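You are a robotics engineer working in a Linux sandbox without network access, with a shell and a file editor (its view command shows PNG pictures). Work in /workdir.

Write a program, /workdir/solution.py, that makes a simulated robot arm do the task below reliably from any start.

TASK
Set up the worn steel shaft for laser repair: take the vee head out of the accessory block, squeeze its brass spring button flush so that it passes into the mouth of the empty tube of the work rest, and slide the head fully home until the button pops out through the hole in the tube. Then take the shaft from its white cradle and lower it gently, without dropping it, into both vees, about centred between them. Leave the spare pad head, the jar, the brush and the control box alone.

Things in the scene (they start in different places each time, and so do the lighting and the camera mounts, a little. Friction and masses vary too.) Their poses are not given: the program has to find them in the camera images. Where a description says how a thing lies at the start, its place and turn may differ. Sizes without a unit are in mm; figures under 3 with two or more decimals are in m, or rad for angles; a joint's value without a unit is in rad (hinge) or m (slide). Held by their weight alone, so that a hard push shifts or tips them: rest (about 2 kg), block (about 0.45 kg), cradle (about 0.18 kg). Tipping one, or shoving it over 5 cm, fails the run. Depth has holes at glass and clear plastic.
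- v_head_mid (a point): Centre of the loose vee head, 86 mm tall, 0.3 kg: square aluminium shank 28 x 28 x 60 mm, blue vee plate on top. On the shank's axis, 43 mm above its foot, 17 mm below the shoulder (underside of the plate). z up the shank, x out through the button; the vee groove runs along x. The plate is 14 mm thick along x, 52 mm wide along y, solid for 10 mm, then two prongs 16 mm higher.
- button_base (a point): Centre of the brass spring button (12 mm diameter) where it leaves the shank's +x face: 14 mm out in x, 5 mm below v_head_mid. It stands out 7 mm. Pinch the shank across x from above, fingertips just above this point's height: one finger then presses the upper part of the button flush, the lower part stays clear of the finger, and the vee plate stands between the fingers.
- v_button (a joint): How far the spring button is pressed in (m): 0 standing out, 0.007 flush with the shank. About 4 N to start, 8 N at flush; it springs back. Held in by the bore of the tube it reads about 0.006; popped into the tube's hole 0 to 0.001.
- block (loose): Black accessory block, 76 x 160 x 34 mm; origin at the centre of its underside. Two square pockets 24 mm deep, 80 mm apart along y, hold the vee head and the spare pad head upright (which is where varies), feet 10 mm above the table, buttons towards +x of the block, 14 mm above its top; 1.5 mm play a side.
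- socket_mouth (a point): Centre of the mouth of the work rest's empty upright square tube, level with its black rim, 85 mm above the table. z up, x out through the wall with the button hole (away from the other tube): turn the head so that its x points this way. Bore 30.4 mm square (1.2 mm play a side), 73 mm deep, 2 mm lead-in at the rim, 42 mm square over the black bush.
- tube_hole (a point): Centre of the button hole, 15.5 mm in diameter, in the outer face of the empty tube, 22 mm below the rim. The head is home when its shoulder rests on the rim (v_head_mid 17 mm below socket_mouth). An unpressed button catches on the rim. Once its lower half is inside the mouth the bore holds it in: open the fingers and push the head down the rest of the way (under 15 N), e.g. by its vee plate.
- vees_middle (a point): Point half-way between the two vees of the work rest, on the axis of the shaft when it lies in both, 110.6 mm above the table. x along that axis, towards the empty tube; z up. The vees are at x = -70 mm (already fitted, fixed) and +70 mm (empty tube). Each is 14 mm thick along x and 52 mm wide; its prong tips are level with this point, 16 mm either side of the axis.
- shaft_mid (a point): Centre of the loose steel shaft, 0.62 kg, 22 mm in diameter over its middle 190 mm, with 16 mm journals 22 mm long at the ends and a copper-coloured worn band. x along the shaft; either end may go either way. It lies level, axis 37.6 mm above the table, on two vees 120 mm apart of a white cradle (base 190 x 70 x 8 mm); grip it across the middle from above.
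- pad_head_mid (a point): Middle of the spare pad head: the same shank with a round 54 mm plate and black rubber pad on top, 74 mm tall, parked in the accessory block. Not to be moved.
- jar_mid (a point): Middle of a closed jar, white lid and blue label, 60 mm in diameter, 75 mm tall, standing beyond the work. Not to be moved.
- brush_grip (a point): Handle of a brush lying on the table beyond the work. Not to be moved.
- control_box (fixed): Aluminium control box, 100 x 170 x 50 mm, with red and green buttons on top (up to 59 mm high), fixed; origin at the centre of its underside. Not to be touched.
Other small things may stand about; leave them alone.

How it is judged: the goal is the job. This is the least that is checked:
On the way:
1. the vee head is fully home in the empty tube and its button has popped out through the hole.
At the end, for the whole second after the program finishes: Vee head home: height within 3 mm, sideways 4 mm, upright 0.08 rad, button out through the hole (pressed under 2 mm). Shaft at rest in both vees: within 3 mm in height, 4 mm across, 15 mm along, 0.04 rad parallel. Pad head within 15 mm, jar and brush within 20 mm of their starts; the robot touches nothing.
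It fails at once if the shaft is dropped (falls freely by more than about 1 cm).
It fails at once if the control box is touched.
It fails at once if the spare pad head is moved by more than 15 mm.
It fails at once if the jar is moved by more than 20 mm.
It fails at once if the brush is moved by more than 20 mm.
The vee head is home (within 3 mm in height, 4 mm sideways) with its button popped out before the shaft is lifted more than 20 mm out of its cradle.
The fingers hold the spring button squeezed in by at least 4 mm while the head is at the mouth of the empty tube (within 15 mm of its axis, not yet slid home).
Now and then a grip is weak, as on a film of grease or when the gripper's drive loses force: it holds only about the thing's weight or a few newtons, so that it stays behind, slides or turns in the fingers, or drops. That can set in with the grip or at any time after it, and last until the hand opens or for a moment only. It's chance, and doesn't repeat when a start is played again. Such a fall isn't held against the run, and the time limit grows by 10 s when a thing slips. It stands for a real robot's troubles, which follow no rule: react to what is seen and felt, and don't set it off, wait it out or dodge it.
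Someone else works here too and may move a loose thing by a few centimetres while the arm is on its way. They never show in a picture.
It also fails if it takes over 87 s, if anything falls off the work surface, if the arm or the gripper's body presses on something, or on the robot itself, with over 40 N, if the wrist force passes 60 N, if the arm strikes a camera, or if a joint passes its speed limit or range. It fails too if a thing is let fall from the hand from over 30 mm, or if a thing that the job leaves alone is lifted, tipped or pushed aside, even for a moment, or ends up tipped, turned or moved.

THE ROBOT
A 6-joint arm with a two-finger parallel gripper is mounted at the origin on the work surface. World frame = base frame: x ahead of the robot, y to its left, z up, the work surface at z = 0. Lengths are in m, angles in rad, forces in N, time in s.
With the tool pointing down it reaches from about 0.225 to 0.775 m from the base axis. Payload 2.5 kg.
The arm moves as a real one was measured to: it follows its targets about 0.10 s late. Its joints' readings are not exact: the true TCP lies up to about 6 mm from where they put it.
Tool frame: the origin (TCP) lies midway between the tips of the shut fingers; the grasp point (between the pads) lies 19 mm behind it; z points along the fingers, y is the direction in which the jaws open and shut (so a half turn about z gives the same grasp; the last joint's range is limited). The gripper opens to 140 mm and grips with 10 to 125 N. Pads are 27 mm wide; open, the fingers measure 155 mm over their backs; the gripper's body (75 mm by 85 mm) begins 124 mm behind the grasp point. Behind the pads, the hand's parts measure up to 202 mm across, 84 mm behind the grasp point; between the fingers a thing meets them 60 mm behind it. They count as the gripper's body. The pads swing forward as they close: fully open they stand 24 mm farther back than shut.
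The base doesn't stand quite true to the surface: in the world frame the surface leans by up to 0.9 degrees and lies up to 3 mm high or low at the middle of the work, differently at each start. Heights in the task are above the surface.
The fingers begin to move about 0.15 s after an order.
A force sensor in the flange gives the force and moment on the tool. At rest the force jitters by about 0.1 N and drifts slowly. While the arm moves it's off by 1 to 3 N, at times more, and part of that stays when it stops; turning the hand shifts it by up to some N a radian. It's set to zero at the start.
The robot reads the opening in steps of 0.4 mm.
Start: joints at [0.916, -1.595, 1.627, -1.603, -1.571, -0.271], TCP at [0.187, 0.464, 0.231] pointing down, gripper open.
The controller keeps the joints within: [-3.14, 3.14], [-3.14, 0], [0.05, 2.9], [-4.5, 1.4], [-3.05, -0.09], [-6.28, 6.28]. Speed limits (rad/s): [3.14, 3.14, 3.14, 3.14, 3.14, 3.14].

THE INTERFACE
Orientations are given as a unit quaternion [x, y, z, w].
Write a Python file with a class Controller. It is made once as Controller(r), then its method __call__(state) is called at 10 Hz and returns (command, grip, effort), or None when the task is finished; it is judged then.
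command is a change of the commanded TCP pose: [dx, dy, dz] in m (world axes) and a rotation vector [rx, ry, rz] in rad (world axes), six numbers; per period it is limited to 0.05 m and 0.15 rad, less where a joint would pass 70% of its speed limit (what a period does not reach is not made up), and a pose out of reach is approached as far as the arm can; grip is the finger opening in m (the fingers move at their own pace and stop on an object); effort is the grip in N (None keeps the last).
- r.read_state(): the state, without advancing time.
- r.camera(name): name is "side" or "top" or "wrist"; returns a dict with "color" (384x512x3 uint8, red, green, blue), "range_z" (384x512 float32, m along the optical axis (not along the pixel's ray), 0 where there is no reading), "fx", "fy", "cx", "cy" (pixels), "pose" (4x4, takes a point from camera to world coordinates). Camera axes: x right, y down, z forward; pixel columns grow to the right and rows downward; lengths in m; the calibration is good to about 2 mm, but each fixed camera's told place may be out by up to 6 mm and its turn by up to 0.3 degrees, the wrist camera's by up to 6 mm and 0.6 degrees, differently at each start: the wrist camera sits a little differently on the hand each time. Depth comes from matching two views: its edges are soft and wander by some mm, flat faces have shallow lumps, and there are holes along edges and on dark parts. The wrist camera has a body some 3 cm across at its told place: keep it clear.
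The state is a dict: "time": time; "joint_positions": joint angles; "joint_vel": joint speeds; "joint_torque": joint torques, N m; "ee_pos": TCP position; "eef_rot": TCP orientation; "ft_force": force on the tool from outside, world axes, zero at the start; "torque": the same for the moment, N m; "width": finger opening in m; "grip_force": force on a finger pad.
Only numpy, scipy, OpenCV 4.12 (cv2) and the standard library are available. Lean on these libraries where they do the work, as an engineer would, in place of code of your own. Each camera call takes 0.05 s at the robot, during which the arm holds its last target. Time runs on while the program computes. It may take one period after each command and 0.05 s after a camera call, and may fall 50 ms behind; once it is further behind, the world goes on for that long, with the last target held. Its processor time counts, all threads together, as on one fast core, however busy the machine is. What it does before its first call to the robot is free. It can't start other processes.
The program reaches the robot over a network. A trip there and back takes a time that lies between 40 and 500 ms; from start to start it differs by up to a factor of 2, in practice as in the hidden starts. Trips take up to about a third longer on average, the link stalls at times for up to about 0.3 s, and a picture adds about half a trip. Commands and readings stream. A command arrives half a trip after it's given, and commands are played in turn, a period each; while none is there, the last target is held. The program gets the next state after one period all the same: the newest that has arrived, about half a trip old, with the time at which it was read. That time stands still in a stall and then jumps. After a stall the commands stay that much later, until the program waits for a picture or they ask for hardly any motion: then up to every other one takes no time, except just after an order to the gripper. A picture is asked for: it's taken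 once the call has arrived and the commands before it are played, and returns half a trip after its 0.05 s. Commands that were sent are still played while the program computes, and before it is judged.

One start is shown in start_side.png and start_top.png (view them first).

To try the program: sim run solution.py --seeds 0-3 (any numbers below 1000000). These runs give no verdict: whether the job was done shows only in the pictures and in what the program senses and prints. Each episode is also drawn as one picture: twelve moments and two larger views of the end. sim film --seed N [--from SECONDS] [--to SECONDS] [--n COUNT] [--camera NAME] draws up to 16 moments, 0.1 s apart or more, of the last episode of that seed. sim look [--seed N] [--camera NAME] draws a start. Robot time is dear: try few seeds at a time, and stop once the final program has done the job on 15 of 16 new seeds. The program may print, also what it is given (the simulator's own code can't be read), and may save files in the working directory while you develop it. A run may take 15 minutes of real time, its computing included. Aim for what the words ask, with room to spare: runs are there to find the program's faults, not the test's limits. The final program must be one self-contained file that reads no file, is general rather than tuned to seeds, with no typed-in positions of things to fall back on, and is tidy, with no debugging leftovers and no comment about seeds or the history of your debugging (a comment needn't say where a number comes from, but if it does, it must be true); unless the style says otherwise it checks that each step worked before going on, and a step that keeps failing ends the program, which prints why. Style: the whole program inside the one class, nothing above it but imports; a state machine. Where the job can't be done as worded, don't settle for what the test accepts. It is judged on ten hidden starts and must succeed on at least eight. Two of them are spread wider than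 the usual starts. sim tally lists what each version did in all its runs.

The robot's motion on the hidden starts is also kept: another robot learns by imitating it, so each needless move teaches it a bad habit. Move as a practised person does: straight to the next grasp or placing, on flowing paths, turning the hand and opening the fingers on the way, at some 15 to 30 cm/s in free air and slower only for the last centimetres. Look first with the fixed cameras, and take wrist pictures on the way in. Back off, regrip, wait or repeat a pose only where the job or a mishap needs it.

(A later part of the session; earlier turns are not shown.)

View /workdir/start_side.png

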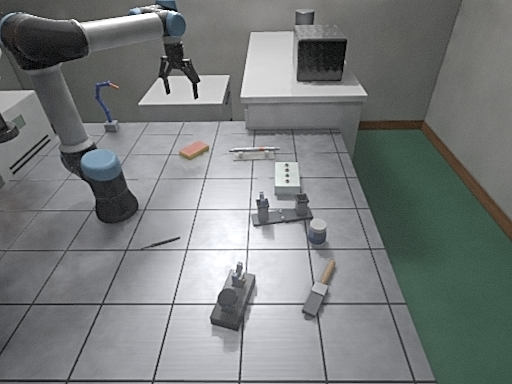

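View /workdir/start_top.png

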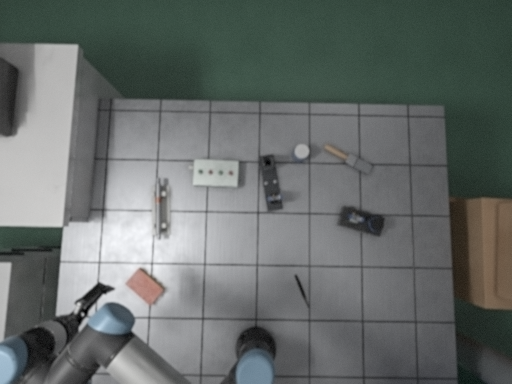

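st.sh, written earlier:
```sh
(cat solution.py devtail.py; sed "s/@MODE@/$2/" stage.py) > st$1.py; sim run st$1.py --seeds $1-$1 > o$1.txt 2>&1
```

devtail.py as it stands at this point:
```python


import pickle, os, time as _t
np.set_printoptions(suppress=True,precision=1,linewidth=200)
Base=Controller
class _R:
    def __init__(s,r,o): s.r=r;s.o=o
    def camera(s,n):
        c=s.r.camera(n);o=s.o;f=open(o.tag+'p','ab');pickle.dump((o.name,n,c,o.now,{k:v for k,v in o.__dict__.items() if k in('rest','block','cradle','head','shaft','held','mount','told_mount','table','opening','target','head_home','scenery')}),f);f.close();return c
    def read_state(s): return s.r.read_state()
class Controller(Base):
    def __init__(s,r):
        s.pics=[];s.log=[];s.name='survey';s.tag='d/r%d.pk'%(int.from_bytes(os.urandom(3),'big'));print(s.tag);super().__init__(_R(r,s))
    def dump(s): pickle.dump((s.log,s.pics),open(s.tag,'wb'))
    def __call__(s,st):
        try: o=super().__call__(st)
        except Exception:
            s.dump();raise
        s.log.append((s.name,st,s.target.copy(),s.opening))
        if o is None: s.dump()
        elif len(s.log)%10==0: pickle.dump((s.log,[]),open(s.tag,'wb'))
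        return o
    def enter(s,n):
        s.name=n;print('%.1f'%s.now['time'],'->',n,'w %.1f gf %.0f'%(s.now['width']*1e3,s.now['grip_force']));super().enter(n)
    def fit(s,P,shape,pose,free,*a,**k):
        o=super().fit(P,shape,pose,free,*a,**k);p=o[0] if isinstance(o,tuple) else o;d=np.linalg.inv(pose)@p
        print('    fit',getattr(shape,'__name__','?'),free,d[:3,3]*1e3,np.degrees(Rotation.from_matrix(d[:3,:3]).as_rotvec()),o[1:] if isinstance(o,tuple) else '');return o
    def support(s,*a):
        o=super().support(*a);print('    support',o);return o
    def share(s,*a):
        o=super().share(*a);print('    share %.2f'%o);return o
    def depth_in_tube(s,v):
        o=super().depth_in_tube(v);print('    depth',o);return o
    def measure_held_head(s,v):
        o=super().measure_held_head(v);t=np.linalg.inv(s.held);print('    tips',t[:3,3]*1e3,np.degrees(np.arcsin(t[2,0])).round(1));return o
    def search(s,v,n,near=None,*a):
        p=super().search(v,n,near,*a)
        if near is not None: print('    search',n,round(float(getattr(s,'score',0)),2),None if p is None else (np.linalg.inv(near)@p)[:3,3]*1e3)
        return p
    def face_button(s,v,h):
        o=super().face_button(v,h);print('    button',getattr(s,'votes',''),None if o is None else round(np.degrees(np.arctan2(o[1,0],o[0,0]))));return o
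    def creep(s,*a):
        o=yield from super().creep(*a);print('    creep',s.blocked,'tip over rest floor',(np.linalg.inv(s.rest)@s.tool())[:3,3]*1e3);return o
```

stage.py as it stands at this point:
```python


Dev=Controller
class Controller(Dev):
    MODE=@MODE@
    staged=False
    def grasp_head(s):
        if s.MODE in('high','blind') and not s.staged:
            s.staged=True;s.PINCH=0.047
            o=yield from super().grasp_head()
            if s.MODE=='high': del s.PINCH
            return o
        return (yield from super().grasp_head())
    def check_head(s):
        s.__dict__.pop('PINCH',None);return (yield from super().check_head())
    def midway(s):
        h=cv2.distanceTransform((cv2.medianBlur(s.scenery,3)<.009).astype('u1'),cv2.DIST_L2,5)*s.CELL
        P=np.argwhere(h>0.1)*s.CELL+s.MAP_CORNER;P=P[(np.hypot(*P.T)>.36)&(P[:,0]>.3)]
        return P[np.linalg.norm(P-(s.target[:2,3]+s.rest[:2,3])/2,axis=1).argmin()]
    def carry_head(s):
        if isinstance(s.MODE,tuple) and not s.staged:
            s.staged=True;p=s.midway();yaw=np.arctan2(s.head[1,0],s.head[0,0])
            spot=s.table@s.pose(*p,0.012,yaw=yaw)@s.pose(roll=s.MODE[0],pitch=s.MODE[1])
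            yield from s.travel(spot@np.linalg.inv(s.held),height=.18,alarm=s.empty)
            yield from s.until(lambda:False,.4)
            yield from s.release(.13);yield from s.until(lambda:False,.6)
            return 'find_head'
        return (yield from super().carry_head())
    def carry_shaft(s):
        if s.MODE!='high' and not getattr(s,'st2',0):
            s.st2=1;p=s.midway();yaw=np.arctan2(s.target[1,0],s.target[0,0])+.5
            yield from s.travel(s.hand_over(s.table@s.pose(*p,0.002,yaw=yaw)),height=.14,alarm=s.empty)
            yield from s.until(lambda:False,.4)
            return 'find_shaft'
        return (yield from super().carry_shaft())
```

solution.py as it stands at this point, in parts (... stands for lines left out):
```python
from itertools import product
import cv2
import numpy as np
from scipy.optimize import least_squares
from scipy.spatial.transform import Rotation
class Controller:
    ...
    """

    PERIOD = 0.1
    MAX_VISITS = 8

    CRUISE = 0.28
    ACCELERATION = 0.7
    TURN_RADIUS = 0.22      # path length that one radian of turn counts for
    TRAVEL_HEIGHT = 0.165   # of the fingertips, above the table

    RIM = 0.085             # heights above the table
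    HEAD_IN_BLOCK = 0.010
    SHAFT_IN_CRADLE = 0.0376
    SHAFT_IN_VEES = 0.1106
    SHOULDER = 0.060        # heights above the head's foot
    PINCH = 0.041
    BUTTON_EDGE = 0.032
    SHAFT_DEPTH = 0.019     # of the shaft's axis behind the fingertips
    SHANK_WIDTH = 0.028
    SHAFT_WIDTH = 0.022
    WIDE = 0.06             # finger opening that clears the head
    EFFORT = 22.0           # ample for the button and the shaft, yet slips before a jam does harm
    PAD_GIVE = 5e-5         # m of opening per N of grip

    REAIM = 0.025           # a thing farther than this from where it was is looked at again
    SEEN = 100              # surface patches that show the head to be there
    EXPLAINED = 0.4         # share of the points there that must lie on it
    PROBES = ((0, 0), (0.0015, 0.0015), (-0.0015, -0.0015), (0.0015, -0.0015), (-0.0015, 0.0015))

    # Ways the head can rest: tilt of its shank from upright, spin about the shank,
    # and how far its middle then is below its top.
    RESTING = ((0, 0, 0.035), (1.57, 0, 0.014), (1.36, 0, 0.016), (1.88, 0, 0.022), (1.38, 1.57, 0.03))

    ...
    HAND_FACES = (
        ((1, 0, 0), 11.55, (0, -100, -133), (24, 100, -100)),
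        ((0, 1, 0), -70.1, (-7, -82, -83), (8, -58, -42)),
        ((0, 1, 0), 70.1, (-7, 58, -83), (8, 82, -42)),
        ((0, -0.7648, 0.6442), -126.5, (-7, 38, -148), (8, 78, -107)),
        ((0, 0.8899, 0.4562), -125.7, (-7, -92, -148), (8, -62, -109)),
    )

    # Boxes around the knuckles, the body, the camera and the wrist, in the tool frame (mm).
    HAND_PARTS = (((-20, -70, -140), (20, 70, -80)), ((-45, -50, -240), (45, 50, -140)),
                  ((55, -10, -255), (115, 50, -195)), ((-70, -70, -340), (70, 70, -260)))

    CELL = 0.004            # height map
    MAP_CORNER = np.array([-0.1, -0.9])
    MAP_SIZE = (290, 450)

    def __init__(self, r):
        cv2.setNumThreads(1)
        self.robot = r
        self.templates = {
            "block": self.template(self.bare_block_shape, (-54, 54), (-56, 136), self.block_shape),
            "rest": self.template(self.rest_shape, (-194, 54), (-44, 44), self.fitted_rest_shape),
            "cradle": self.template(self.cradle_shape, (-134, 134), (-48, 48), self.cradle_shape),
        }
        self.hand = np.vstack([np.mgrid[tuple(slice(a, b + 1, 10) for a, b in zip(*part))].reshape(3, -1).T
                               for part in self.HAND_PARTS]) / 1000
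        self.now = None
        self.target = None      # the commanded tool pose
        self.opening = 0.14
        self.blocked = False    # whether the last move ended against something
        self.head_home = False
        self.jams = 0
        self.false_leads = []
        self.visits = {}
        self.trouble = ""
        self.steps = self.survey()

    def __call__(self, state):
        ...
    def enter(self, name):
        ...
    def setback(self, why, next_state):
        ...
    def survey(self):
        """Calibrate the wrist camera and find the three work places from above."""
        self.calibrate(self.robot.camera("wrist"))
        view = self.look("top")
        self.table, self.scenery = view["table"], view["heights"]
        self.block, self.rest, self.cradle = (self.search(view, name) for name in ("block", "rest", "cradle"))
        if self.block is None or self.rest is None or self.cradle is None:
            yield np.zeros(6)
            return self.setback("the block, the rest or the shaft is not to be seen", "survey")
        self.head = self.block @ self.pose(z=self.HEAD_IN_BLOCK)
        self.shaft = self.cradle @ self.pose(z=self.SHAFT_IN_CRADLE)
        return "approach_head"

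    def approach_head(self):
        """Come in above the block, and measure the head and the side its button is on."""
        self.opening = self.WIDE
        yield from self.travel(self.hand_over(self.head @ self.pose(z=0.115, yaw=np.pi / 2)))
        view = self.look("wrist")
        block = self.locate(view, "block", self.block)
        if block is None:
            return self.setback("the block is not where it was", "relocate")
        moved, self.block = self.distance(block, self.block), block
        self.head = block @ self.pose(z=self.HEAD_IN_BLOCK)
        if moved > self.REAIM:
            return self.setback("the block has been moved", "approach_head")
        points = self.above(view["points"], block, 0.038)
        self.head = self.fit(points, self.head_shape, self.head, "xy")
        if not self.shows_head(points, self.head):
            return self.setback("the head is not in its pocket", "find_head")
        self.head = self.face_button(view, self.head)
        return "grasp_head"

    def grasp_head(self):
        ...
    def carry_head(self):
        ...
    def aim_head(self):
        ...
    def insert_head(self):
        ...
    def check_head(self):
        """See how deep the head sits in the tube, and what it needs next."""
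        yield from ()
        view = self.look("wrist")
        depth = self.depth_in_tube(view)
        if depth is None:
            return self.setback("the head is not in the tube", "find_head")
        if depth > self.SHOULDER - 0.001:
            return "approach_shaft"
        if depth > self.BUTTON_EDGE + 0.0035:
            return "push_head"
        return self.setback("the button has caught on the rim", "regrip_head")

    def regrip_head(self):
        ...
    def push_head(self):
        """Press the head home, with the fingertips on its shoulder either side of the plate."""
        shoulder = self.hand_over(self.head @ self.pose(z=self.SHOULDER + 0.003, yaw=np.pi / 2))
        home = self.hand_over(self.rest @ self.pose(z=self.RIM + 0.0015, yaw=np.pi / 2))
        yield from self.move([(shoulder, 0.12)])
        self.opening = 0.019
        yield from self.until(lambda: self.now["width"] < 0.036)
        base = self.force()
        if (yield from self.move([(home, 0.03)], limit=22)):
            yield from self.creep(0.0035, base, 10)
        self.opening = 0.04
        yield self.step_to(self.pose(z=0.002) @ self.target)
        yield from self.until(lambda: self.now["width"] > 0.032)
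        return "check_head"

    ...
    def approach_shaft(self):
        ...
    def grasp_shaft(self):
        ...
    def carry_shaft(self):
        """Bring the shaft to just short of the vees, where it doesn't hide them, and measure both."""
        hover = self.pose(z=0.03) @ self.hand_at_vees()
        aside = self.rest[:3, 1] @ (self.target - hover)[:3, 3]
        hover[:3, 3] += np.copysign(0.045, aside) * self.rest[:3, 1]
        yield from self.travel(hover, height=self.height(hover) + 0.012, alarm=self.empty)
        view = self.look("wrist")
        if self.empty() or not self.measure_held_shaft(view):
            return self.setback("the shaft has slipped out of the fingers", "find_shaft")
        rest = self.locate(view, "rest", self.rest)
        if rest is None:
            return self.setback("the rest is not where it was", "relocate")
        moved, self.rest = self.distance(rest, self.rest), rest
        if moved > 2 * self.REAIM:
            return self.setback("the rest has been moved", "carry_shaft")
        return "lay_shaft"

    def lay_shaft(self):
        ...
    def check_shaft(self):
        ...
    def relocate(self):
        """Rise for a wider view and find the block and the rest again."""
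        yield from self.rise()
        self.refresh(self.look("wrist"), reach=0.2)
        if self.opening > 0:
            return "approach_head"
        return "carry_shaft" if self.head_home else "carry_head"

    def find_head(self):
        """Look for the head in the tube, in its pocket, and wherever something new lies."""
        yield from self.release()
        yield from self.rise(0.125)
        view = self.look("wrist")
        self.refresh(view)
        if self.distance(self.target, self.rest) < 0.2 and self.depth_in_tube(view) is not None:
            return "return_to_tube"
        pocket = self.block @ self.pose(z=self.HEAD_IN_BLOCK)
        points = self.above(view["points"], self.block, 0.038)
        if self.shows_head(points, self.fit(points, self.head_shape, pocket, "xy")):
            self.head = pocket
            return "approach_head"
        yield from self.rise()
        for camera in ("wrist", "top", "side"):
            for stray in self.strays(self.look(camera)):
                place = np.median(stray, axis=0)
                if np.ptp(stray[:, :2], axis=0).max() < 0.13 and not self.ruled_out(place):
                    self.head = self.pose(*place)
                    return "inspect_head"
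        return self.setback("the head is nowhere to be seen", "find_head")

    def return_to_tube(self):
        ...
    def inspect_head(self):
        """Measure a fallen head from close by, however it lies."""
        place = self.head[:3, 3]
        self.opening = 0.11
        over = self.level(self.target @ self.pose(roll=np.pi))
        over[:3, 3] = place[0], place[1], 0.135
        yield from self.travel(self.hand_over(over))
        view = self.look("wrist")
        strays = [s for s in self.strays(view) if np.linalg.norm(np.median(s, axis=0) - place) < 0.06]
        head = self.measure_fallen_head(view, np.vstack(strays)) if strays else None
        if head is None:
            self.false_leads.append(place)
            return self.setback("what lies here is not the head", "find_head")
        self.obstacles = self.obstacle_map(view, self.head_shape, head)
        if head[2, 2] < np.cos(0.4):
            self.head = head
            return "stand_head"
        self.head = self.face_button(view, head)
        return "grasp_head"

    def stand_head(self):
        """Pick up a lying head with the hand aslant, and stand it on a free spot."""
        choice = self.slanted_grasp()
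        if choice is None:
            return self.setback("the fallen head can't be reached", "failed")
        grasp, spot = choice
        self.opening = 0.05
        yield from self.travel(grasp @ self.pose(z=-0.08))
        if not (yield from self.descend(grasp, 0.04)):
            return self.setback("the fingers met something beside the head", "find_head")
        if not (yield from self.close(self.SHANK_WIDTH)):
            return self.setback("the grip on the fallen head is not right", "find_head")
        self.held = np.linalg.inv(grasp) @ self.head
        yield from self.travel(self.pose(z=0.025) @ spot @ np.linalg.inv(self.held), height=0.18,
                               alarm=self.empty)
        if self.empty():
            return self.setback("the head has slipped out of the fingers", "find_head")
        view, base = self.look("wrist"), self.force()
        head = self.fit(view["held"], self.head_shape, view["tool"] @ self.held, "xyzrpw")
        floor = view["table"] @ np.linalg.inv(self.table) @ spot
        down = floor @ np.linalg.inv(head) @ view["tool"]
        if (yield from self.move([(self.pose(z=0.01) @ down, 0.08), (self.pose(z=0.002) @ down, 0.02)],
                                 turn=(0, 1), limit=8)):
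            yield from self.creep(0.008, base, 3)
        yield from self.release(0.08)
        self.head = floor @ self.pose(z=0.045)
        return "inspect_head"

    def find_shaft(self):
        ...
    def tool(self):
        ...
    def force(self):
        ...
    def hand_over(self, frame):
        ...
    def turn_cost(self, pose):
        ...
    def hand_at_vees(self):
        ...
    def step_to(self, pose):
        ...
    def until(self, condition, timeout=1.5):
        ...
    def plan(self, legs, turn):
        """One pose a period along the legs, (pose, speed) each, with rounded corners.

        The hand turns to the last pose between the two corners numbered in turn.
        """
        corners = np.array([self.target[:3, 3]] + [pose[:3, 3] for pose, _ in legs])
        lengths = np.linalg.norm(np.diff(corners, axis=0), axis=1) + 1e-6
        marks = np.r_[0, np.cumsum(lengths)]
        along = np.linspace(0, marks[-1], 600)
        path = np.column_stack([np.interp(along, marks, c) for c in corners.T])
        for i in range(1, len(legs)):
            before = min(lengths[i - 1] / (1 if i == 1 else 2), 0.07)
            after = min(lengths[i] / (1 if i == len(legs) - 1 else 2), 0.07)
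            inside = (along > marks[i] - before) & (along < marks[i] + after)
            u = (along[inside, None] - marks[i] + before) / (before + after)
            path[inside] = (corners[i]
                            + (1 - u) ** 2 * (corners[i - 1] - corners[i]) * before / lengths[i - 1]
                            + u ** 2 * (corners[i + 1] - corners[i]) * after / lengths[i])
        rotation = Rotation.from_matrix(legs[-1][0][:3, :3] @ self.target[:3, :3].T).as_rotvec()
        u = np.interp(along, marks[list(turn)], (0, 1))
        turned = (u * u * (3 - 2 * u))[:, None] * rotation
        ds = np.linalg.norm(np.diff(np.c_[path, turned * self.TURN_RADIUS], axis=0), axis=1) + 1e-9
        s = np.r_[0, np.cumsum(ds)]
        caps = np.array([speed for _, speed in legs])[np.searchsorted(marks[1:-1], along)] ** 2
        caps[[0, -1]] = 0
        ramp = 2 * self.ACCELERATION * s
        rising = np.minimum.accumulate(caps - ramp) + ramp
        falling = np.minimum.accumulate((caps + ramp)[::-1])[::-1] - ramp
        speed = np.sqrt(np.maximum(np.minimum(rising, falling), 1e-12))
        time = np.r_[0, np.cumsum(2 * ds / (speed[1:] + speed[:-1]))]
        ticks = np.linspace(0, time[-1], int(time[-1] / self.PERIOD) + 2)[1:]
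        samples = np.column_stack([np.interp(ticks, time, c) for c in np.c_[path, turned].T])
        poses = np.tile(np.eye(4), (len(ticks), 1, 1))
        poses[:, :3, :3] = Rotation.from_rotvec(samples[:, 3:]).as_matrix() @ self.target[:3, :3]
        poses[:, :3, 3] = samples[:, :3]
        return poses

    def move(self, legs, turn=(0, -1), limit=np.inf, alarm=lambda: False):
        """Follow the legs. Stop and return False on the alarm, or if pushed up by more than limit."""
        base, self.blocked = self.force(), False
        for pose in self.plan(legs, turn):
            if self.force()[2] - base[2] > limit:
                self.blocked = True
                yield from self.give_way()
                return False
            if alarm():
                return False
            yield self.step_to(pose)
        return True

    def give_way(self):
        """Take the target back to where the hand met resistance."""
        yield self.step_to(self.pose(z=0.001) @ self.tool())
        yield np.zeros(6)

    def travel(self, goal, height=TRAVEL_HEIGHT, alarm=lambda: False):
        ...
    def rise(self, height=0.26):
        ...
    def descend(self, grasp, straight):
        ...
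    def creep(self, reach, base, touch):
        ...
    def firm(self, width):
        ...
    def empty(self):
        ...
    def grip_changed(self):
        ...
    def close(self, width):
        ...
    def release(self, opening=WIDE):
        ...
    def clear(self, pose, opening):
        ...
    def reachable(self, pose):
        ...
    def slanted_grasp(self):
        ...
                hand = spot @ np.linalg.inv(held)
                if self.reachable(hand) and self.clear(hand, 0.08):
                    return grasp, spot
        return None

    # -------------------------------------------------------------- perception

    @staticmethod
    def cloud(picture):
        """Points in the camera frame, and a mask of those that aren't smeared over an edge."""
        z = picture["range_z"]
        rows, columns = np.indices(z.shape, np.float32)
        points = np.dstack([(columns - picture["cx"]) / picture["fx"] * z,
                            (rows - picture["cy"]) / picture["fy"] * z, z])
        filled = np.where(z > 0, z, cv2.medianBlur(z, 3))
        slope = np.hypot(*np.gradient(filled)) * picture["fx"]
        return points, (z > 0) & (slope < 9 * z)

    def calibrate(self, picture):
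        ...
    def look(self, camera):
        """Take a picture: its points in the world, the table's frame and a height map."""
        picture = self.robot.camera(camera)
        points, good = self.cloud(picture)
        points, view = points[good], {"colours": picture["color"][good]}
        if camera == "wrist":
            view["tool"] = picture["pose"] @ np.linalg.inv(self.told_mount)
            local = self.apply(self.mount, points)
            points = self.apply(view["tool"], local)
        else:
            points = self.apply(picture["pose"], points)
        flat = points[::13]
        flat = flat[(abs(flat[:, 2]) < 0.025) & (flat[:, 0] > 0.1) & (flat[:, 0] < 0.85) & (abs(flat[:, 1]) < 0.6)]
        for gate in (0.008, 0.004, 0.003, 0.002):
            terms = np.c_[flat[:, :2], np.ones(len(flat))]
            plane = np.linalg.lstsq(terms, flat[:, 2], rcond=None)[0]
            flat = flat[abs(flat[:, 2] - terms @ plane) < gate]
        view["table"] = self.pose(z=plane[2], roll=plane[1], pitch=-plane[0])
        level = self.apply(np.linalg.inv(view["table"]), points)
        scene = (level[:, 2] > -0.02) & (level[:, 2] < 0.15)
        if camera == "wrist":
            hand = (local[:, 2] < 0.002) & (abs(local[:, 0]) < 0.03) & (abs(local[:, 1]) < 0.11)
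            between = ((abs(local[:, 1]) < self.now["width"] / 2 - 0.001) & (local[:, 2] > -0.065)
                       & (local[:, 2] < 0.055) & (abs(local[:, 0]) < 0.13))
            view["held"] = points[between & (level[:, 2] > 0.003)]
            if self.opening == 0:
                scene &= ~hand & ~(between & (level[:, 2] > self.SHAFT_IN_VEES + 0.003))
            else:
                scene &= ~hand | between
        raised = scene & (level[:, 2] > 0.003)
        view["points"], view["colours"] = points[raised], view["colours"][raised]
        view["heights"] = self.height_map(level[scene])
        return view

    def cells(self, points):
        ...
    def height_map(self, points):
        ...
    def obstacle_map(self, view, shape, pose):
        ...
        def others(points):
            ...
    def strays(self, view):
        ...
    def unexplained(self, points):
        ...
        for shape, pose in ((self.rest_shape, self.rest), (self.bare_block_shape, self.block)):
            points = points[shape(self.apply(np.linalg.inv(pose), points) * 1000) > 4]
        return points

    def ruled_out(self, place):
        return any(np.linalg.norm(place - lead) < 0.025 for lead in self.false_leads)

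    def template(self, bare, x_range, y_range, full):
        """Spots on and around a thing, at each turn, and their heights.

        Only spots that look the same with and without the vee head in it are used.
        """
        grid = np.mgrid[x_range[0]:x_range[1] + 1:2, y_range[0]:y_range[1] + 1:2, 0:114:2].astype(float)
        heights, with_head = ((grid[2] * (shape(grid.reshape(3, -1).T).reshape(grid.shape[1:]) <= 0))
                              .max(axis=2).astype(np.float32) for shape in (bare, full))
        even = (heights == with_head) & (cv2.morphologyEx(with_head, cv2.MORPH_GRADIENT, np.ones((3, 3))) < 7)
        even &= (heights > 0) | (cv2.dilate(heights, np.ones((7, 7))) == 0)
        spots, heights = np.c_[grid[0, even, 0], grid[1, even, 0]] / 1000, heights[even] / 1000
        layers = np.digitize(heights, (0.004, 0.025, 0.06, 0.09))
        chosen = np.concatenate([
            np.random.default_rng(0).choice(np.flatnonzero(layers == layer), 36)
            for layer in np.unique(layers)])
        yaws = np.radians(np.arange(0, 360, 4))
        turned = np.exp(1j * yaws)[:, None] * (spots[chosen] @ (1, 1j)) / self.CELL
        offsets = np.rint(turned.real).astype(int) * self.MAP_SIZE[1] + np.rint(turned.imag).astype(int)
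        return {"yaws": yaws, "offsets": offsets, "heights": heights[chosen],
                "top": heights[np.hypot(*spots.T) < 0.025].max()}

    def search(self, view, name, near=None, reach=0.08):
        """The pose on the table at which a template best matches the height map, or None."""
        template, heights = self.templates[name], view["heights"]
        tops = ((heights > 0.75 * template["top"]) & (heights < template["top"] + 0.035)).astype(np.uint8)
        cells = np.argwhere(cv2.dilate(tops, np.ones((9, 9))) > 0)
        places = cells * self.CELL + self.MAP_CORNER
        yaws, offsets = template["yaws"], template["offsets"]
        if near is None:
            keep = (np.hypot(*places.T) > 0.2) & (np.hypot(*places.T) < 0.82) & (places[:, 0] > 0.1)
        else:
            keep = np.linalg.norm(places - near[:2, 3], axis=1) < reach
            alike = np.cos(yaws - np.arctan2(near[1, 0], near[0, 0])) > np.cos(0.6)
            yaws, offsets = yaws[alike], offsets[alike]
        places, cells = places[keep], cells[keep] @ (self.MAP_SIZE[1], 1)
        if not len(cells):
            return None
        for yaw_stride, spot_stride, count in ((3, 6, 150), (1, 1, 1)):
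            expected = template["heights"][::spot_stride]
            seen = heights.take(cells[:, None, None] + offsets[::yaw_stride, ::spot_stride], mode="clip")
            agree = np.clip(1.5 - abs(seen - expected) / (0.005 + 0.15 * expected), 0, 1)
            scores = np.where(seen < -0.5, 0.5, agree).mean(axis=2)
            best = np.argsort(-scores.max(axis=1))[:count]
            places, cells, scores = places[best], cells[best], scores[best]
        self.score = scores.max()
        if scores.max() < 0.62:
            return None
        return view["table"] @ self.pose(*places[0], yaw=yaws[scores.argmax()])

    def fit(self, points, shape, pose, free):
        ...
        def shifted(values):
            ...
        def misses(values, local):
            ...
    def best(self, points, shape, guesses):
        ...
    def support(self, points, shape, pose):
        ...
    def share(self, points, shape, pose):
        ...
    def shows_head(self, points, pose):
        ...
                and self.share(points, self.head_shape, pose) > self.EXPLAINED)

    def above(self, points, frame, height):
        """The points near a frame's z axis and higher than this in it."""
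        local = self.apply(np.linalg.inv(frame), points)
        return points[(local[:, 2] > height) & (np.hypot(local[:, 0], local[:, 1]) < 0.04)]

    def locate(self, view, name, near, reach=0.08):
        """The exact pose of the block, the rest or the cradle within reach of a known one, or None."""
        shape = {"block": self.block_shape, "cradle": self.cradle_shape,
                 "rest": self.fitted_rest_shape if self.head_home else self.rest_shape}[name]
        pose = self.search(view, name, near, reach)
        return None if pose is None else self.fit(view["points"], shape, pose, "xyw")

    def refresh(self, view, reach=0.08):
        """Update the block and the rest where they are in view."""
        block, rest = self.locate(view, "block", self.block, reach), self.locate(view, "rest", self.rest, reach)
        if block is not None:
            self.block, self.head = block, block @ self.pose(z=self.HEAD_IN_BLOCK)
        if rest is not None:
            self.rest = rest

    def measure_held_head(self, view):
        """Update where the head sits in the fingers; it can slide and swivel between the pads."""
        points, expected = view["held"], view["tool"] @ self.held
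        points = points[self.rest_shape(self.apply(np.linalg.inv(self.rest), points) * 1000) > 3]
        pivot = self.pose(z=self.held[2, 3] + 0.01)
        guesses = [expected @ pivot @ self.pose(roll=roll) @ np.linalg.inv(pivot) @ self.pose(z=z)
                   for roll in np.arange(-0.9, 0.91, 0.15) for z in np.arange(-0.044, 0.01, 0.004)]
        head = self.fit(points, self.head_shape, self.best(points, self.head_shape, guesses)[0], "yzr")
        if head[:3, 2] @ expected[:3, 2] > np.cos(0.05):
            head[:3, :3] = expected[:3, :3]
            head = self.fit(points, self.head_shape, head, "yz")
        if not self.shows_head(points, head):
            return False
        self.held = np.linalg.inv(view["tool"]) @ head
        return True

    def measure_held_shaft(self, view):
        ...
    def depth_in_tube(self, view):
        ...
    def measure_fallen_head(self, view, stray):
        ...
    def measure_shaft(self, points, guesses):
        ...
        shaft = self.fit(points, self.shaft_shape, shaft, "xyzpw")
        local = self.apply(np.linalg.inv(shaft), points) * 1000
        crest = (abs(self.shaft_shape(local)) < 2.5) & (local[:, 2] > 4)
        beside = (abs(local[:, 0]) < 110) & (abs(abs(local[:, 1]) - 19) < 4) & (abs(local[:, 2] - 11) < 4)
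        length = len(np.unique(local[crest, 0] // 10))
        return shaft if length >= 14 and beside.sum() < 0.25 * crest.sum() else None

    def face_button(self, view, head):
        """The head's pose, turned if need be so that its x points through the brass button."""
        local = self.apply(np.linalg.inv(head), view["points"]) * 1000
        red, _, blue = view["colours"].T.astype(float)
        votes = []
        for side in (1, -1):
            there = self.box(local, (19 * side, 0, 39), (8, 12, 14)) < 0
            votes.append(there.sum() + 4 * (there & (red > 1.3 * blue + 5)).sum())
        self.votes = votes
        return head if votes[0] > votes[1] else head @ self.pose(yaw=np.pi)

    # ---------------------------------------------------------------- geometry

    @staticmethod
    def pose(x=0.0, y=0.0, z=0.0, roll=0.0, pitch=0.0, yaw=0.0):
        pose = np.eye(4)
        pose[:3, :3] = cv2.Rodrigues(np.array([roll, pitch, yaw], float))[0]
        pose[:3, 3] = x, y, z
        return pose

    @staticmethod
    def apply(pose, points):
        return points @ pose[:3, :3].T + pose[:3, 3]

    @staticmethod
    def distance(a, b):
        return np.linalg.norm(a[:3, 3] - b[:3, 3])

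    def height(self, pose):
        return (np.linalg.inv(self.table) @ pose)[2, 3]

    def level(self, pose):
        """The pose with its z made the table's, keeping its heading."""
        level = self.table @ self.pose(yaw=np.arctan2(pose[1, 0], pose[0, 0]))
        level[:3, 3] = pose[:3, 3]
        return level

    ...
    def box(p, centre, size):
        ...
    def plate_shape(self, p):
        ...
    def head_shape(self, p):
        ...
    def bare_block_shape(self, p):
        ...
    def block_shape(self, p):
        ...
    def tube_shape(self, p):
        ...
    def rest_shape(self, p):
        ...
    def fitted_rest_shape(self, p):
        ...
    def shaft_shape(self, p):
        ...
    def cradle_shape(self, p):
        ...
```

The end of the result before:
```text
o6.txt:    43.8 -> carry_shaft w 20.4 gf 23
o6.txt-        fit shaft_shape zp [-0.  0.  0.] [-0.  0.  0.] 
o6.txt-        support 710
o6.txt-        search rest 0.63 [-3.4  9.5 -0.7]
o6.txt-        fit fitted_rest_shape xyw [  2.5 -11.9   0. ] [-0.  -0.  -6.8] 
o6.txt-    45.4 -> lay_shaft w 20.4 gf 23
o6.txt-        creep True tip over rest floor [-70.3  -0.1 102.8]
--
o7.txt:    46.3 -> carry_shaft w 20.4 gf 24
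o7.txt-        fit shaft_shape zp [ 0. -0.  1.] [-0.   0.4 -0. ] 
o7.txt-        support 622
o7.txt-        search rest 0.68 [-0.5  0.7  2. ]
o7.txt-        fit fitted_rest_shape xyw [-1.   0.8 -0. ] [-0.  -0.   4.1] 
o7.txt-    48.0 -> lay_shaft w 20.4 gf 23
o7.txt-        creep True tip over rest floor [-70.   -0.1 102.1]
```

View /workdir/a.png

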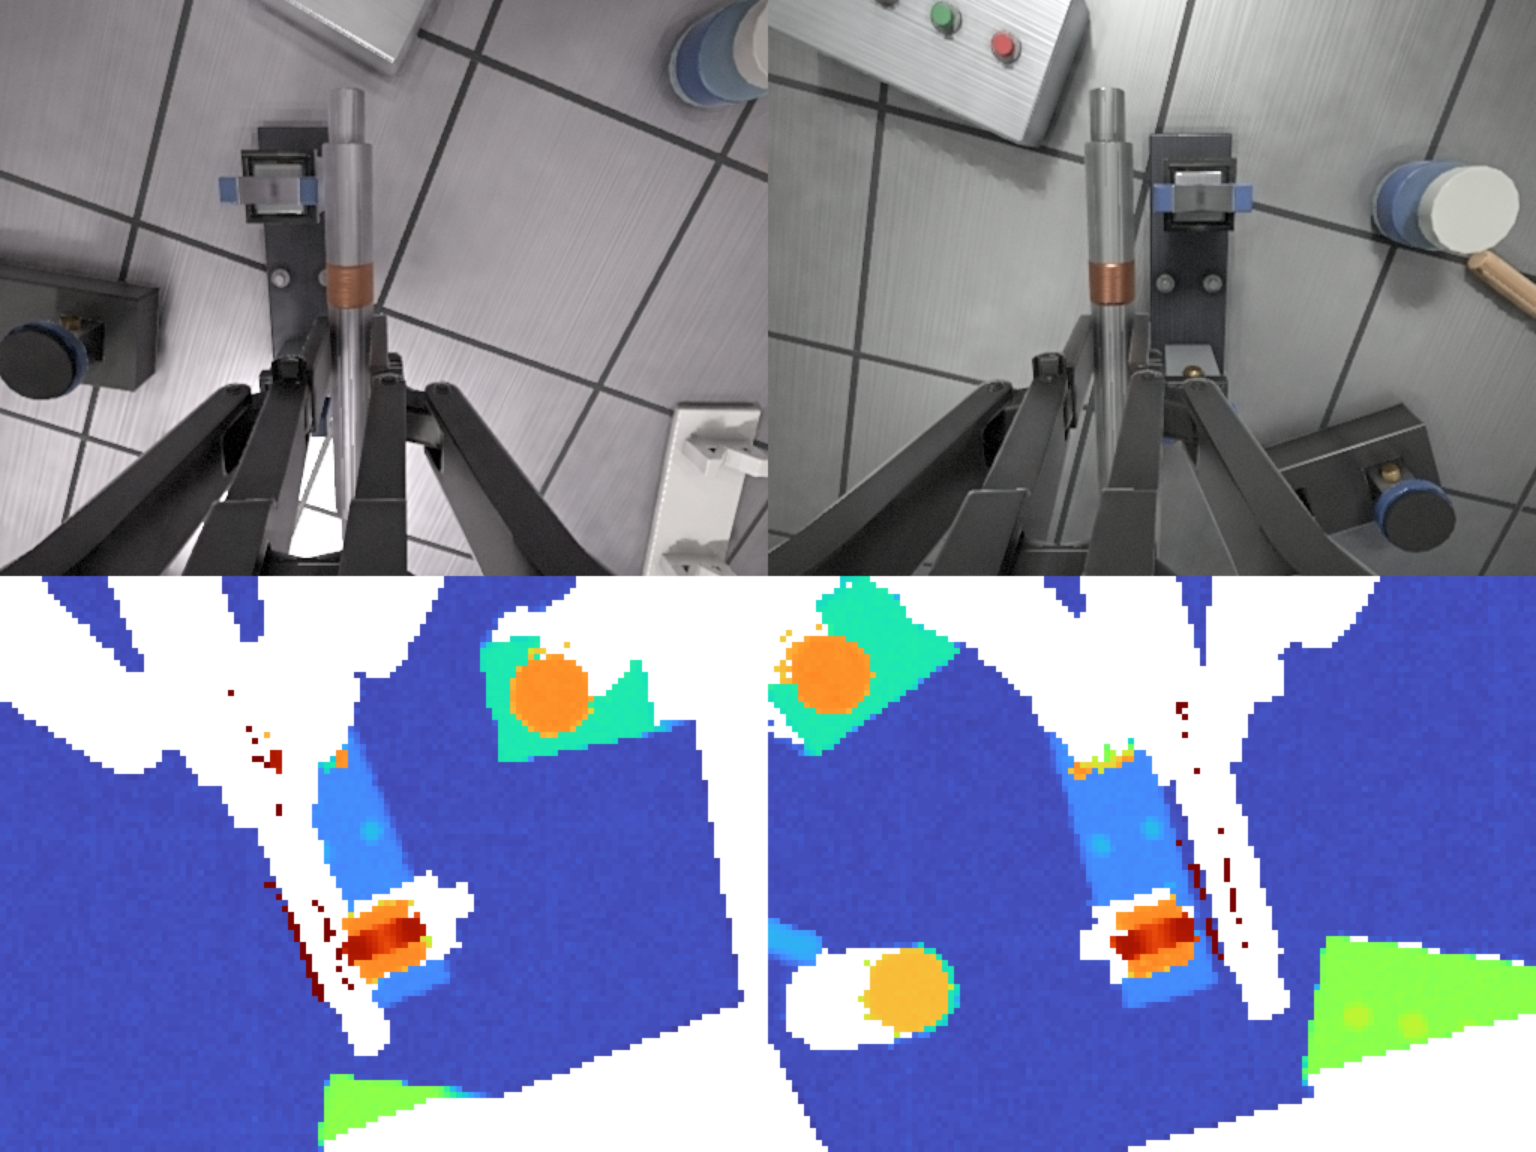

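```bash
cd /workdir; python3 - <<'E'
s=open('solution.py').read()
def rep(a,b,n=1):
    global s
    assert s.count(a)>=1,a
    s=s.replace(a,b)
def sub(start,end,new):
    global s
    a=s.index(start);b=s.index(end,a);s=s[:a]+new+s[b:]
sub('        self.templates = {','        self.hand =','''        self.templates = {
            "block": self.template(self.block_shape, (-54, 54), (-56, 136), self.bare_block_shape),
            "rest": self.template(self.rest_shape, (-194, 54), (-44, 44), self.fitted_rest_shape),
            "fitted rest": self.template(self.fitted_rest_shape, (-194, 54), (-44, 44)),
            "cradle": self.template(self.cradle_shape, (-134, 134), (-48, 48)),
        }
''')
sub('    def template(','        spots, heights = np.c_','''    def template(self, shape, x_range, y_range, variant=None):
        """Spots on and around a shape, at each turn, and their heights.

        Spots where its variant (the vee head put in or taken out) differs are left out.
        """
        grid = np.mgrid[x_range[0]:x_range[1] + 1:2, y_range[0]:y_range[1] + 1:2, 0:114:2].astype(float)
        heights, other = ((grid[2] * (solid(grid.reshape(3, -1).T).reshape(grid.shape[1:]) <= 0))
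                          .max(axis=2).astype(np.float32) for solid in (shape, variant or shape))
        steps = cv2.morphologyEx(np.maximum(heights, other), cv2.MORPH_GRADIENT, np.ones((3, 3)))
        even = (heights == other) & (steps < 7) & ((heights > 0) | (cv2.dilate(heights, np.ones((7, 7))) == 0))
''')
rep('{"yaws": yaws','{"shape": shape, "yaws": yaws')
rep('def search(self, view, name, near=None, reach=0.08):','def search(self, view, name, least, near=None, reach=0.08):')
rep('scores.max() < 0.62','scores.max() < least')
sub('    def locate(','    def measure_held_head','''    def locate(self, view, name, near, least=0.62, reach=0.08):
        """The exact pose of the block, the rest or the cradle within reach of a known one, or None."""
        if name == "rest" and self.head_home:
            name = "fitted rest"
        found, shape = self.search(view, name, least, near, reach), self.templates[name]["shape"]
        if found is None:
            return None
        unmoved = view["table"] @ self.pose(*(np.linalg.inv(view["table"]) @ near)[:2, 3], yaw=self.heading(near))
        return self.fit(view["points"], shape, self.best(view["points"], shape, [found, unmoved])[0], "xyw")

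    def refresh(self, view, least=0.78, reach=0.08):
        """Update the block and the rest where they are in plain view."""
        block = self.locate(view, "block", self.block, least, reach)
        rest = self.locate(view, "rest", self.rest, least, reach)
        if block is not None:
            self.block, self.head = block, block @ self.pose(z=self.HEAD_IN_BLOCK)
        if rest is not None:
            self.rest = rest

''')
rep('self.refresh(self.look("wrist"), reach=0.2)','self.refresh(self.look("wrist"), least=0.68, reach=0.2)')
rep('np.arctan2(near[1, 0], near[0, 0])','self.heading(near)');rep('np.arctan2(pose[1, 0], pose[0, 0])','self.heading(pose)')
rep('''    def height(self, pose):''','''    @staticmethod
    def heading(pose):
        return np.arctan2(pose[1, 0], pose[0, 0])

    def height(self, pose):''')
sub('        self.block, self.rest, self.cradle = (','        self.head = self.block','''        places = {name: self.search(view, name, 0.7) for name in ("block", "rest", "cradle")}
        missing = [name for name, pose in places.items() if pose is None]
        if missing:
            side = self.look("side")
            for name in missing:
                places[name] = self.search(side, name, 0.66)
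                if places[name] is None:
                    places[name] = self.search(view, name, 0.62)
                if places[name] is None:
                    yield np.zeros(6)
                    return self.setback(f"the {name} is not to be seen", "survey")
        self.block, self.rest, self.cradle = places.values()
''')
rep('''        self.head = self.face_button(view, self.head)
        return "grasp_head"''','''        if not self.face_button(view):
            return self.setback("the button is not to be seen", "approach_head")
        return "grasp_head"''')
rep('''        if head[2, 2] < np.cos(0.4):
            self.head = head
            return "stand_head"
        self.head = self.face_button(view, head)
''','''        self.head = head
        if head[2, 2] < np.cos(0.4):
            return "stand_head"
        if not self.face_button(view):
            return self.setback("the button is not to be seen", "inspect_head")
        self.opening = self.WIDE
        yield from self.travel(self.hand_over(self.head @ self.pose(z=0.115, yaw=np.pi / 2)))
''')
sub('    def face_button(','    # ---------------------------------------------------------------- geometry','''    def face_button(self, view):
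        """Turn the head's pose so that its x points through the brass button, if that can be told."""
        local = self.apply(np.linalg.inv(self.head), view["points"]) * 1000
        red, _, blue = view["colours"].T.astype(float)
        votes = []
        for side in (1, -1):
            there = self.box(local, (19 * side, 0, 39), (8, 12, 14)) < 0
            votes.append(there.sum() + 4 * (there & (red > 1.3 * blue + 5)).sum())
        self.votes = votes
        if votes[1] > votes[0]:
            self.head = self.head @ self.pose(yaw=np.pi)
        return max(votes) > 2 * min(votes) + 15

''')
rep('''        place = self.head[:3, 3]
        self.opening = 0.11
        over = self.level(self.target @ self.pose(roll=np.pi))
        over[:3, 3] = place[0], place[1], 0.135
        yield from self.travel(self.hand_over(over))
''','''        place = self.head[:3, 3]
        self.opening = 0.11
        over = self.level(self.head) @ self.pose(z=0.135 - self.height(self.head), yaw=np.pi / 2)
        yield from self.travel(self.hand_over(over))
''')
rep('self.head = self.pose(*place)','self.head = self.pose(*place, yaw=self.heading(self.target) + np.pi / 2)')
rep('''        self.head = floor @ self.pose(z=0.045)
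''','''        self.head = floor @ self.pose(z=0.045)
''')
rep('''            between = ((abs(local[:, 1]) < self.now["width"] / 2 - 0.001) & (local[:, 2] > -0.065)
                       & (local[:, 2] < 0.055) & (abs(local[:, 0]) < 0.13))
''','''            gap = np.where(hand, self.now["width"] / 2 - 0.001, 0.03)
            between = (abs(local[:, 1]) < gap) & (abs(local[:, 2] + 0.005) < 0.06) & (abs(local[:, 0]) < 0.13)
''')
rep('''        points, expected = view["held"], view["tool"] @ self.held
        points = points[self.rest_shape(self.apply(np.linalg.inv(self.rest), points) * 1000) > 3]
''','''        points, expected = self.unexplained(view["held"]), view["tool"] @ self.held
        points = points[np.linalg.norm(points - view["tool"][:3, 3], axis=1) < 0.065]
''')
rep('SEEN = 100 ','SEEN = 80  ');rep('EXPLAINED = 0.4 ','EXPLAINED = 0.65');rep('(-20, -70, -140), (20, 70, -80)','(-20, -60, -138), (20, 60, -88)')
rep('np.copysign(0.045','np.copysign(0.05')
rep('''    TURN_RADIUS = 0.22      # path length that one radian of turn counts for''','''    TURN_LENGTH = (0.6, 0.6, 0.22)  # path length that a radian about each world axis counts for''');rep('TURN_RADIUS','TURN_LENGTH')
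rep('''        if depth > self.SHOULDER - 0.001:
            return "approach_shaft"
        if depth > self.BUTTON_EDGE + 0.0035:
            return "push_head"
''','''        if depth > self.SHOULDER - (0.0018 if self.pushed else 0.001):
            return "approach_shaft"
        if depth > self.BUTTON_EDGE + 0.0055:
            self.trouble = "the head won't go home"
            return "push_head"
''')
rep('''            yield from self.creep(0.0035, base, 10)
''','''            yield from self.creep(0.0035, base, 10)
        self.pushed = self.blocked
''')
rep('''        self.head_home = False
''','''        self.pushed = False     # whether the head has been pressed against its stop
        self.head_home = False
''')
rep('''        base, self.blocked = self.force(), False
        for pose in self.plan(legs, turn):
''','''        base, self.blocked, fastest = self.force(), False, 0
        for pose in self.plan(legs, turn):
            fastest = max(fastest, np.abs(self.now["joint_vel"]).max())
''')
rep('''            yield self.step_to(pose)
        return True
''','''            yield self.step_to(pose)
        if fastest > self.JOINT_SPEED:
            # The controller may have cut some commands short: go on from where the arm stops.
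            yield from self.until(lambda: False, 0.6)
            self.target = self.tool()
            for pose in self.plan([(legs[-1][0], 0.1)], (0, 1)):
                yield self.step_to(pose)
        return True
''')
rep('''    TRAVEL_HEIGHT =''','''    JOINT_SPEED = 1.8       # close to where the controller limits a joint
    INNER_REACH = 0.27      # paths keep this far from the base axis
    TRAVEL_HEIGHT =''')
rep('''        rotation = Rotation.from_matrix(legs''','''        radius = np.hypot(path[:, :1], path[:, 1:2])
        path[:, :2] *= np.maximum(radius, min(self.INNER_REACH, radius[0, 0], radius[-1, 0])) / radius
        rotation = Rotation.from_matrix(legs''')
open('solution.py','w').write(s)
s=open('devtail.py').read()
s=s.replace("def search(s,v,n,near=None,*a):\n        p=super().search(v,n,near,*a)","def search(s,v,n,least,near=None,*a):\n        p=super().search(v,n,least,near,*a)")
s=s.replace("if near is not None: print","if near is None: print('    survey',n,round(float(s.score),2),None if p is None else p[:2,3]*1e3)\n        if near is not None: print")
a=s.index("    def face_button");b=s.index("    def creep")
s=s[:a]+"    def face_button(s,v):\n        o=super().face_button(v);print('    button',[int(x) for x in getattr(s,'votes','')],round(np.degrees(s.heading(s.head))));return o\n"+s[b:]
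open('devtail.py','w').write(s)
s=open('stage.py').read()
s=s.replace("    def grasp_head(s):\n","""    def insert_head(s):
        if isinstance(s.MODE,float) and s.target[2,3]>.13: s.rest=s.rest@s.pose(s.MODE*.3,s.MODE)
        return (yield from super().insert_head())
    def approach_shaft(s):
        if s.MODE=='plate' and not s.head_home:
            yield from s.travel(s.rest@s.pose(x=.06,z=.13)@np.diag([1,-1,-1,1]));s.look('wrist')
        return (yield from super().approach_shaft())
    def grasp_head(s):
        if s.MODE=='plate' and not s.staged:
            s.staged=True;s.PINCH=.07;s.SHANK_WIDTH=.014
            o=yield from super().grasp_head();del s.PINCH,s.SHANK_WIDTH
            s.held=s.held@s.pose(z=.029)
            yield from s.move([(s.pose(z=.1)@s.target,.15)])
            return 'aim_head'
""").replace("s.MODE!='high' and","isinstance(s.MODE,tuple) and")
open('stage.py','w').write(s)
E
sh st.sh 8 "(0,-0.6)" & sh st.sh 9 "'plate'" & sh st.sh 10 "0.0045" & sh st.sh 11 "0.0025" & wait;  cat o8.txt o9.txt o10.txt o11.txt | grep -v "fit \|share 0.[0-5]"
```

```text
seed 8: ran (66.18 s, 0.88 s of it while the program computed)
  peaks (forces smoothed over 0.04 s; joint_speed as a share of its limit): {'wrist_N': 15.12, 'joint_speed': 0.5}; upsets: ['rest was moved 16 mm at 7.2 s']
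  printed:
    d/r12398453.pk
        survey block 0.85 [628. 232.]
        survey rest 0.77 [596.  16.]
        survey cradle 0.85 [ 432. -240.]
    0.0 -> approach_head w 139.9 gf 0
        search block 0.91 [ 5.1 -2.4 -5.9]
        support 315
        share 0.90
        button [0, 284] -17
    2.7 -> grasp_head w 60.1 gf 0
    4.5 -> carry_head w 26.8 gf 24
    9.0 -> find_head w 130.0 gf 0
        search block 0.85 [1.6 0.1 0.3]
        search rest 0.71 None
        support 0
    12.1 -> inspect_head w 60.1 gf 0
        share 0.87
        share 0.87
        share 0.87
        share 0.88
        share 0.88
    13.3 -> stand_head w 110.0 gf 0
    19.1 s: the head has slipped out of the fingers
    19.1 -> find_head w 2.3 gf 0
        search block 0.69 None
        search rest 0.64 None
        support 0
    22.7 -> inspect_head w 60.1 gf 0
        share 0.88
        share 0.88
        share 0.87
        share 0.88
        share 0.88
    23.7 -> stand_head w 110.0 gf 0
        creep True tip over rest floor [-164.2  142.4   24.8]
    34.2 -> inspect_head w 79.8 gf 0
        share 0.94
        share 0.94
        share 0.94
        button [142, 0] 2
    38.0 -> grasp_head w 71.1 gf 0
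    39.3 -> carry_head w 26.8 gf 23
    41.2 -> aim_head w 26.8 gf 23
        support 354
        share 0.98
        tips [-0.   0.1 41.3] -0.0
        search rest 0.87 [19.  10.2 -5.7]
    41.2 -> insert_head w 26.8 gf 23
    43.8 -> check_head w 38.2 gf 0
        support 339
        share 0.98
        depth 0.04195899449135703
    43.8 -> push_head w 38.2 gf 0
        creep True tip over rest floor [ 0.1 -0.1 84.2]
    46.9 -> check_head w 40.1 gf 0
        support 223
        share 0.99
        depth 0.060141884902002604
    46.9 -> approach_shaft w 40.1 gf 0
        search cradle 0.92 [-3.4 -8.3 -5.6]
    49.3 -> grasp_shaft w 49.9 gf 0
    51.0 -> carry_shaft w 20.8 gf 24
    54.8 -> find_shaft w 20.8 gf 24
        search block 0.79 [1.7 5.8 2.2]
        search fitted rest 0.93 [ 1.8 -0.9  1. ]
    57.5 -> approach_shaft w 60.1 gf 0
    58.9 -> grasp_shaft w 49.9 gf 0
    60.4 -> carry_shaft w 20.4 gf 23
        support 668
        search fitted rest 0.75 [-2.6  8.6 -0.6]
    61.7 -> lay_shaft w 20.4 gf 23
        creep True tip over rest floor [-70.1  -0.  102.3]
    64.1 -> check_shaft w 49.9 gf 0
    64.7 -> done w 49.9 gf 0
    Done: the head is home and the shaft lies in both vees.
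seed 8 drawn, picture: /workdir/pics/film_24_8.png
1 run
seed 9: ran (25.95 s, 0.13 s of it while the program computed)
  peaks (forces smoothed over 0.04 s; joint_speed as a share of its limit): {'wrist_N': 24.54, 'joint_speed': 0.42}; upsets: ['rest was moved 22 mm at 7.6 s']
  printed:
    d/r7263391.pk
        survey block 0.86 [540. 260.]
        survey rest 0.79 [ 552. -100.]
        survey cradle 0.85 [ 492. -412.]
    0.0 -> approach_head w 139.9 gf 0
        search block 0.93 [12.3 -3.  -5.7]
        support 339
        share 0.91
        button [0, 223] 34
    2.6 -> grasp_head w 60.1 gf 0
    5.0 -> aim_head w 12.5 gf 23
        support 198
        share 0.92
        tips [-0.   0.  69.8] -0.0
    5.0 s: the head has slid in the fingers
    5.0 -> carry_head w 12.5 gf 23
    7.0 -> aim_head w 12.5 gf 23
        support 191
        share 0.93
        tips [-0.   0.  69.8] -0.0
        search rest 0.87 [-6.4  4.7 -5.9]
    7.0 -> insert_head w 12.5 gf 23
    8.6 s: the head catches at the mouth of the tube
    8.6 -> aim_head w 12.5 gf 23
        support 198
        share 0.93
        tips [-0.   0.  69.7] -0.0
        search rest 0.87 [-20.4   5.2   0. ]
    8.6 -> insert_head w 12.5 gf 23
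    10.8 -> check_head w 40.1 gf 0
        support 356
        share 0.90
        depth 0.03387345466138412
    10.8 s: the button has caught on the rim
    10.8 -> regrip_head w 40.1 gf 0
    12.1 -> insert_head w 26.8 gf 27
    13.4 -> check_head w 40.1 gf 0
        support 231
        share 0.98
        depth 0.05966796344020158
    13.4 -> approach_shaft w 40.1 gf 0
        search cradle 0.9 [ 7.5  2.7 -5.9]
    18.1 -> grasp_shaft w 49.9 gf 0
    19.6 -> carry_shaft w 20.8 gf 24
        support 766
        search fitted rest 0.75 [-1.8  4.3  0.6]
    21.6 -> lay_shaft w 20.8 gf 23
        creep True tip over rest floor [-70.1   0.4  90.9]
    23.8 -> check_shaft w 49.9 gf 0
    24.4 -> done w 49.9 gf 0
    Done: the head is home and the shaft lies in both vees.
seed 9 drawn, picture: /workdir/pics/film_23_9.png
1 run
seed 10: ran (25.42 s, 0.09 s of it while the program computed)
  peaks (forces smoothed over 0.04 s; joint_speed as a share of its limit): {'wrist_N': 47.7, 'joint_speed': 0.37}
  printed:
    d/r465297.pk
        survey block 0.83 [ 412. -312.]
        survey rest 0.8 [675.9 -96. ]
        survey cradle 0.85 [500. 184.]
    0.0 -> approach_head w 139.9 gf 0
        search block 0.93 [-10.3 -10.1   0.8]
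        support 322
        share 0.90
        button [0, 263] 11
    4.0 -> grasp_head w 60.1 gf 0
    5.8 -> carry_head w 26.8 gf 26
    7.9 -> aim_head w 26.8 gf 25
        support 364
        share 0.98
        tips [ 0.   0.2 42.2] 0.0
        search rest 0.88 [1.6 7.9 0.3]
    7.9 -> insert_head w 26.8 gf 25
    9.9 s: the head catches at the mouth of the tube
    9.9 -> aim_head w 26.8 gf 28
        support 335
        share 0.84
        tips [ 0.   1.2 41.5] 0.0
        search rest 0.86 [-1.6 -8.8 -0.2]
    9.9 -> insert_head w 26.8 gf 28
    11.8 s: the head catches at the mouth of the tube
    11.8 -> aim_head w 26.8 gf 32
        support 364
        share 0.98
        tips [ 0.  -0.5 41.4] -4.3
        search rest 0.87 [-0.6 -4.7 -0. ]
    11.8 -> insert_head w 26.8 gf 32
    14.5 -> check_head w 40.1 gf 0
        support 234
        share 0.98
        depth 0.06047720195968577
    14.5 -> approach_shaft w 40.1 gf 0
        search cradle 0.93 [ 3.8  1.4 -1.2]
    17.2 -> grasp_shaft w 49.9 gf 0
    18.8 -> carry_shaft w 20.8 gf 24
        support 675
        search fitted rest 0.7 [-3.9  0.2 -0.7]
    20.7 -> lay_shaft w 20.8 gf 23
        creep True tip over rest floor [-70.3   0.   91.1]
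    23.2 -> check_shaft w 43.1 gf 0
    23.8 -> done w 49.9 gf 0
    Done: the head is home and the shaft lies in both vees.
seed 10 drawn, picture: /workdir/pics/film_22_10.png
1 run
seed 11: ran (23.27 s, 0.14 s of it while the program computed)
  peaks (forces smoothed over 0.04 s; joint_speed as a share of its limit): {'wrist_N': 13.81, 'joint_speed': 0.31}
  printed:
    d/r15485307.pk
        survey block 0.81 [420. 456.]
        survey rest 0.76 [624. -40.]
        survey cradle 0.83 [ 460. -408.]
    0.0 -> approach_head w 139.9 gf 0
        search block 0.91 [-9.  -6.8 -5.1]
        support 312
        share 0.90
        button [0, 223] 7
    1.9 -> grasp_head w 60.1 gf 0
    3.5 -> carry_head w 26.8 gf 24
    6.3 -> aim_head w 26.8 gf 24
        support 339
        share 0.98
        tips [ 0.  -0.1 41.5] 0.0
        search rest 0.86 [ 4.5  3.4 -4.6]
    6.3 -> insert_head w 26.8 gf 24
    8.8 -> check_head w 38.2 gf 0
        support 336
        share 0.98
        depth 0.04968853944589689
    8.8 -> push_head w 38.2 gf 0
        creep True tip over rest floor [ 0.2 -0.1 84. ]
    11.6 -> check_head w 40.1 gf 0
        support 217
        share 0.98
        depth 0.060120071574972844
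    11.6 -> approach_shaft w 40.1 gf 0
        search cradle 0.93 [-2.2 -8.7 -5.6]
    14.9 -> grasp_shaft w 49.9 gf 0
    16.5 -> carry_shaft w 20.8 gf 24
        support 717
        search fitted rest 0.74 [-1.9  1.6  0.3]
    18.5 -> lay_shaft w 20.8 gf 24
        creep True tip over rest floor [-70.2  -0.   90.4]
    21.1 -> check_shaft w 49.9 gf 0
    21.7 -> done w 49.9 gf 0
    Done: the head is home and the shaft lies in both vees.
seed 11 drawn, picture: /workdir/pics/film_25_11.png
1 run
```

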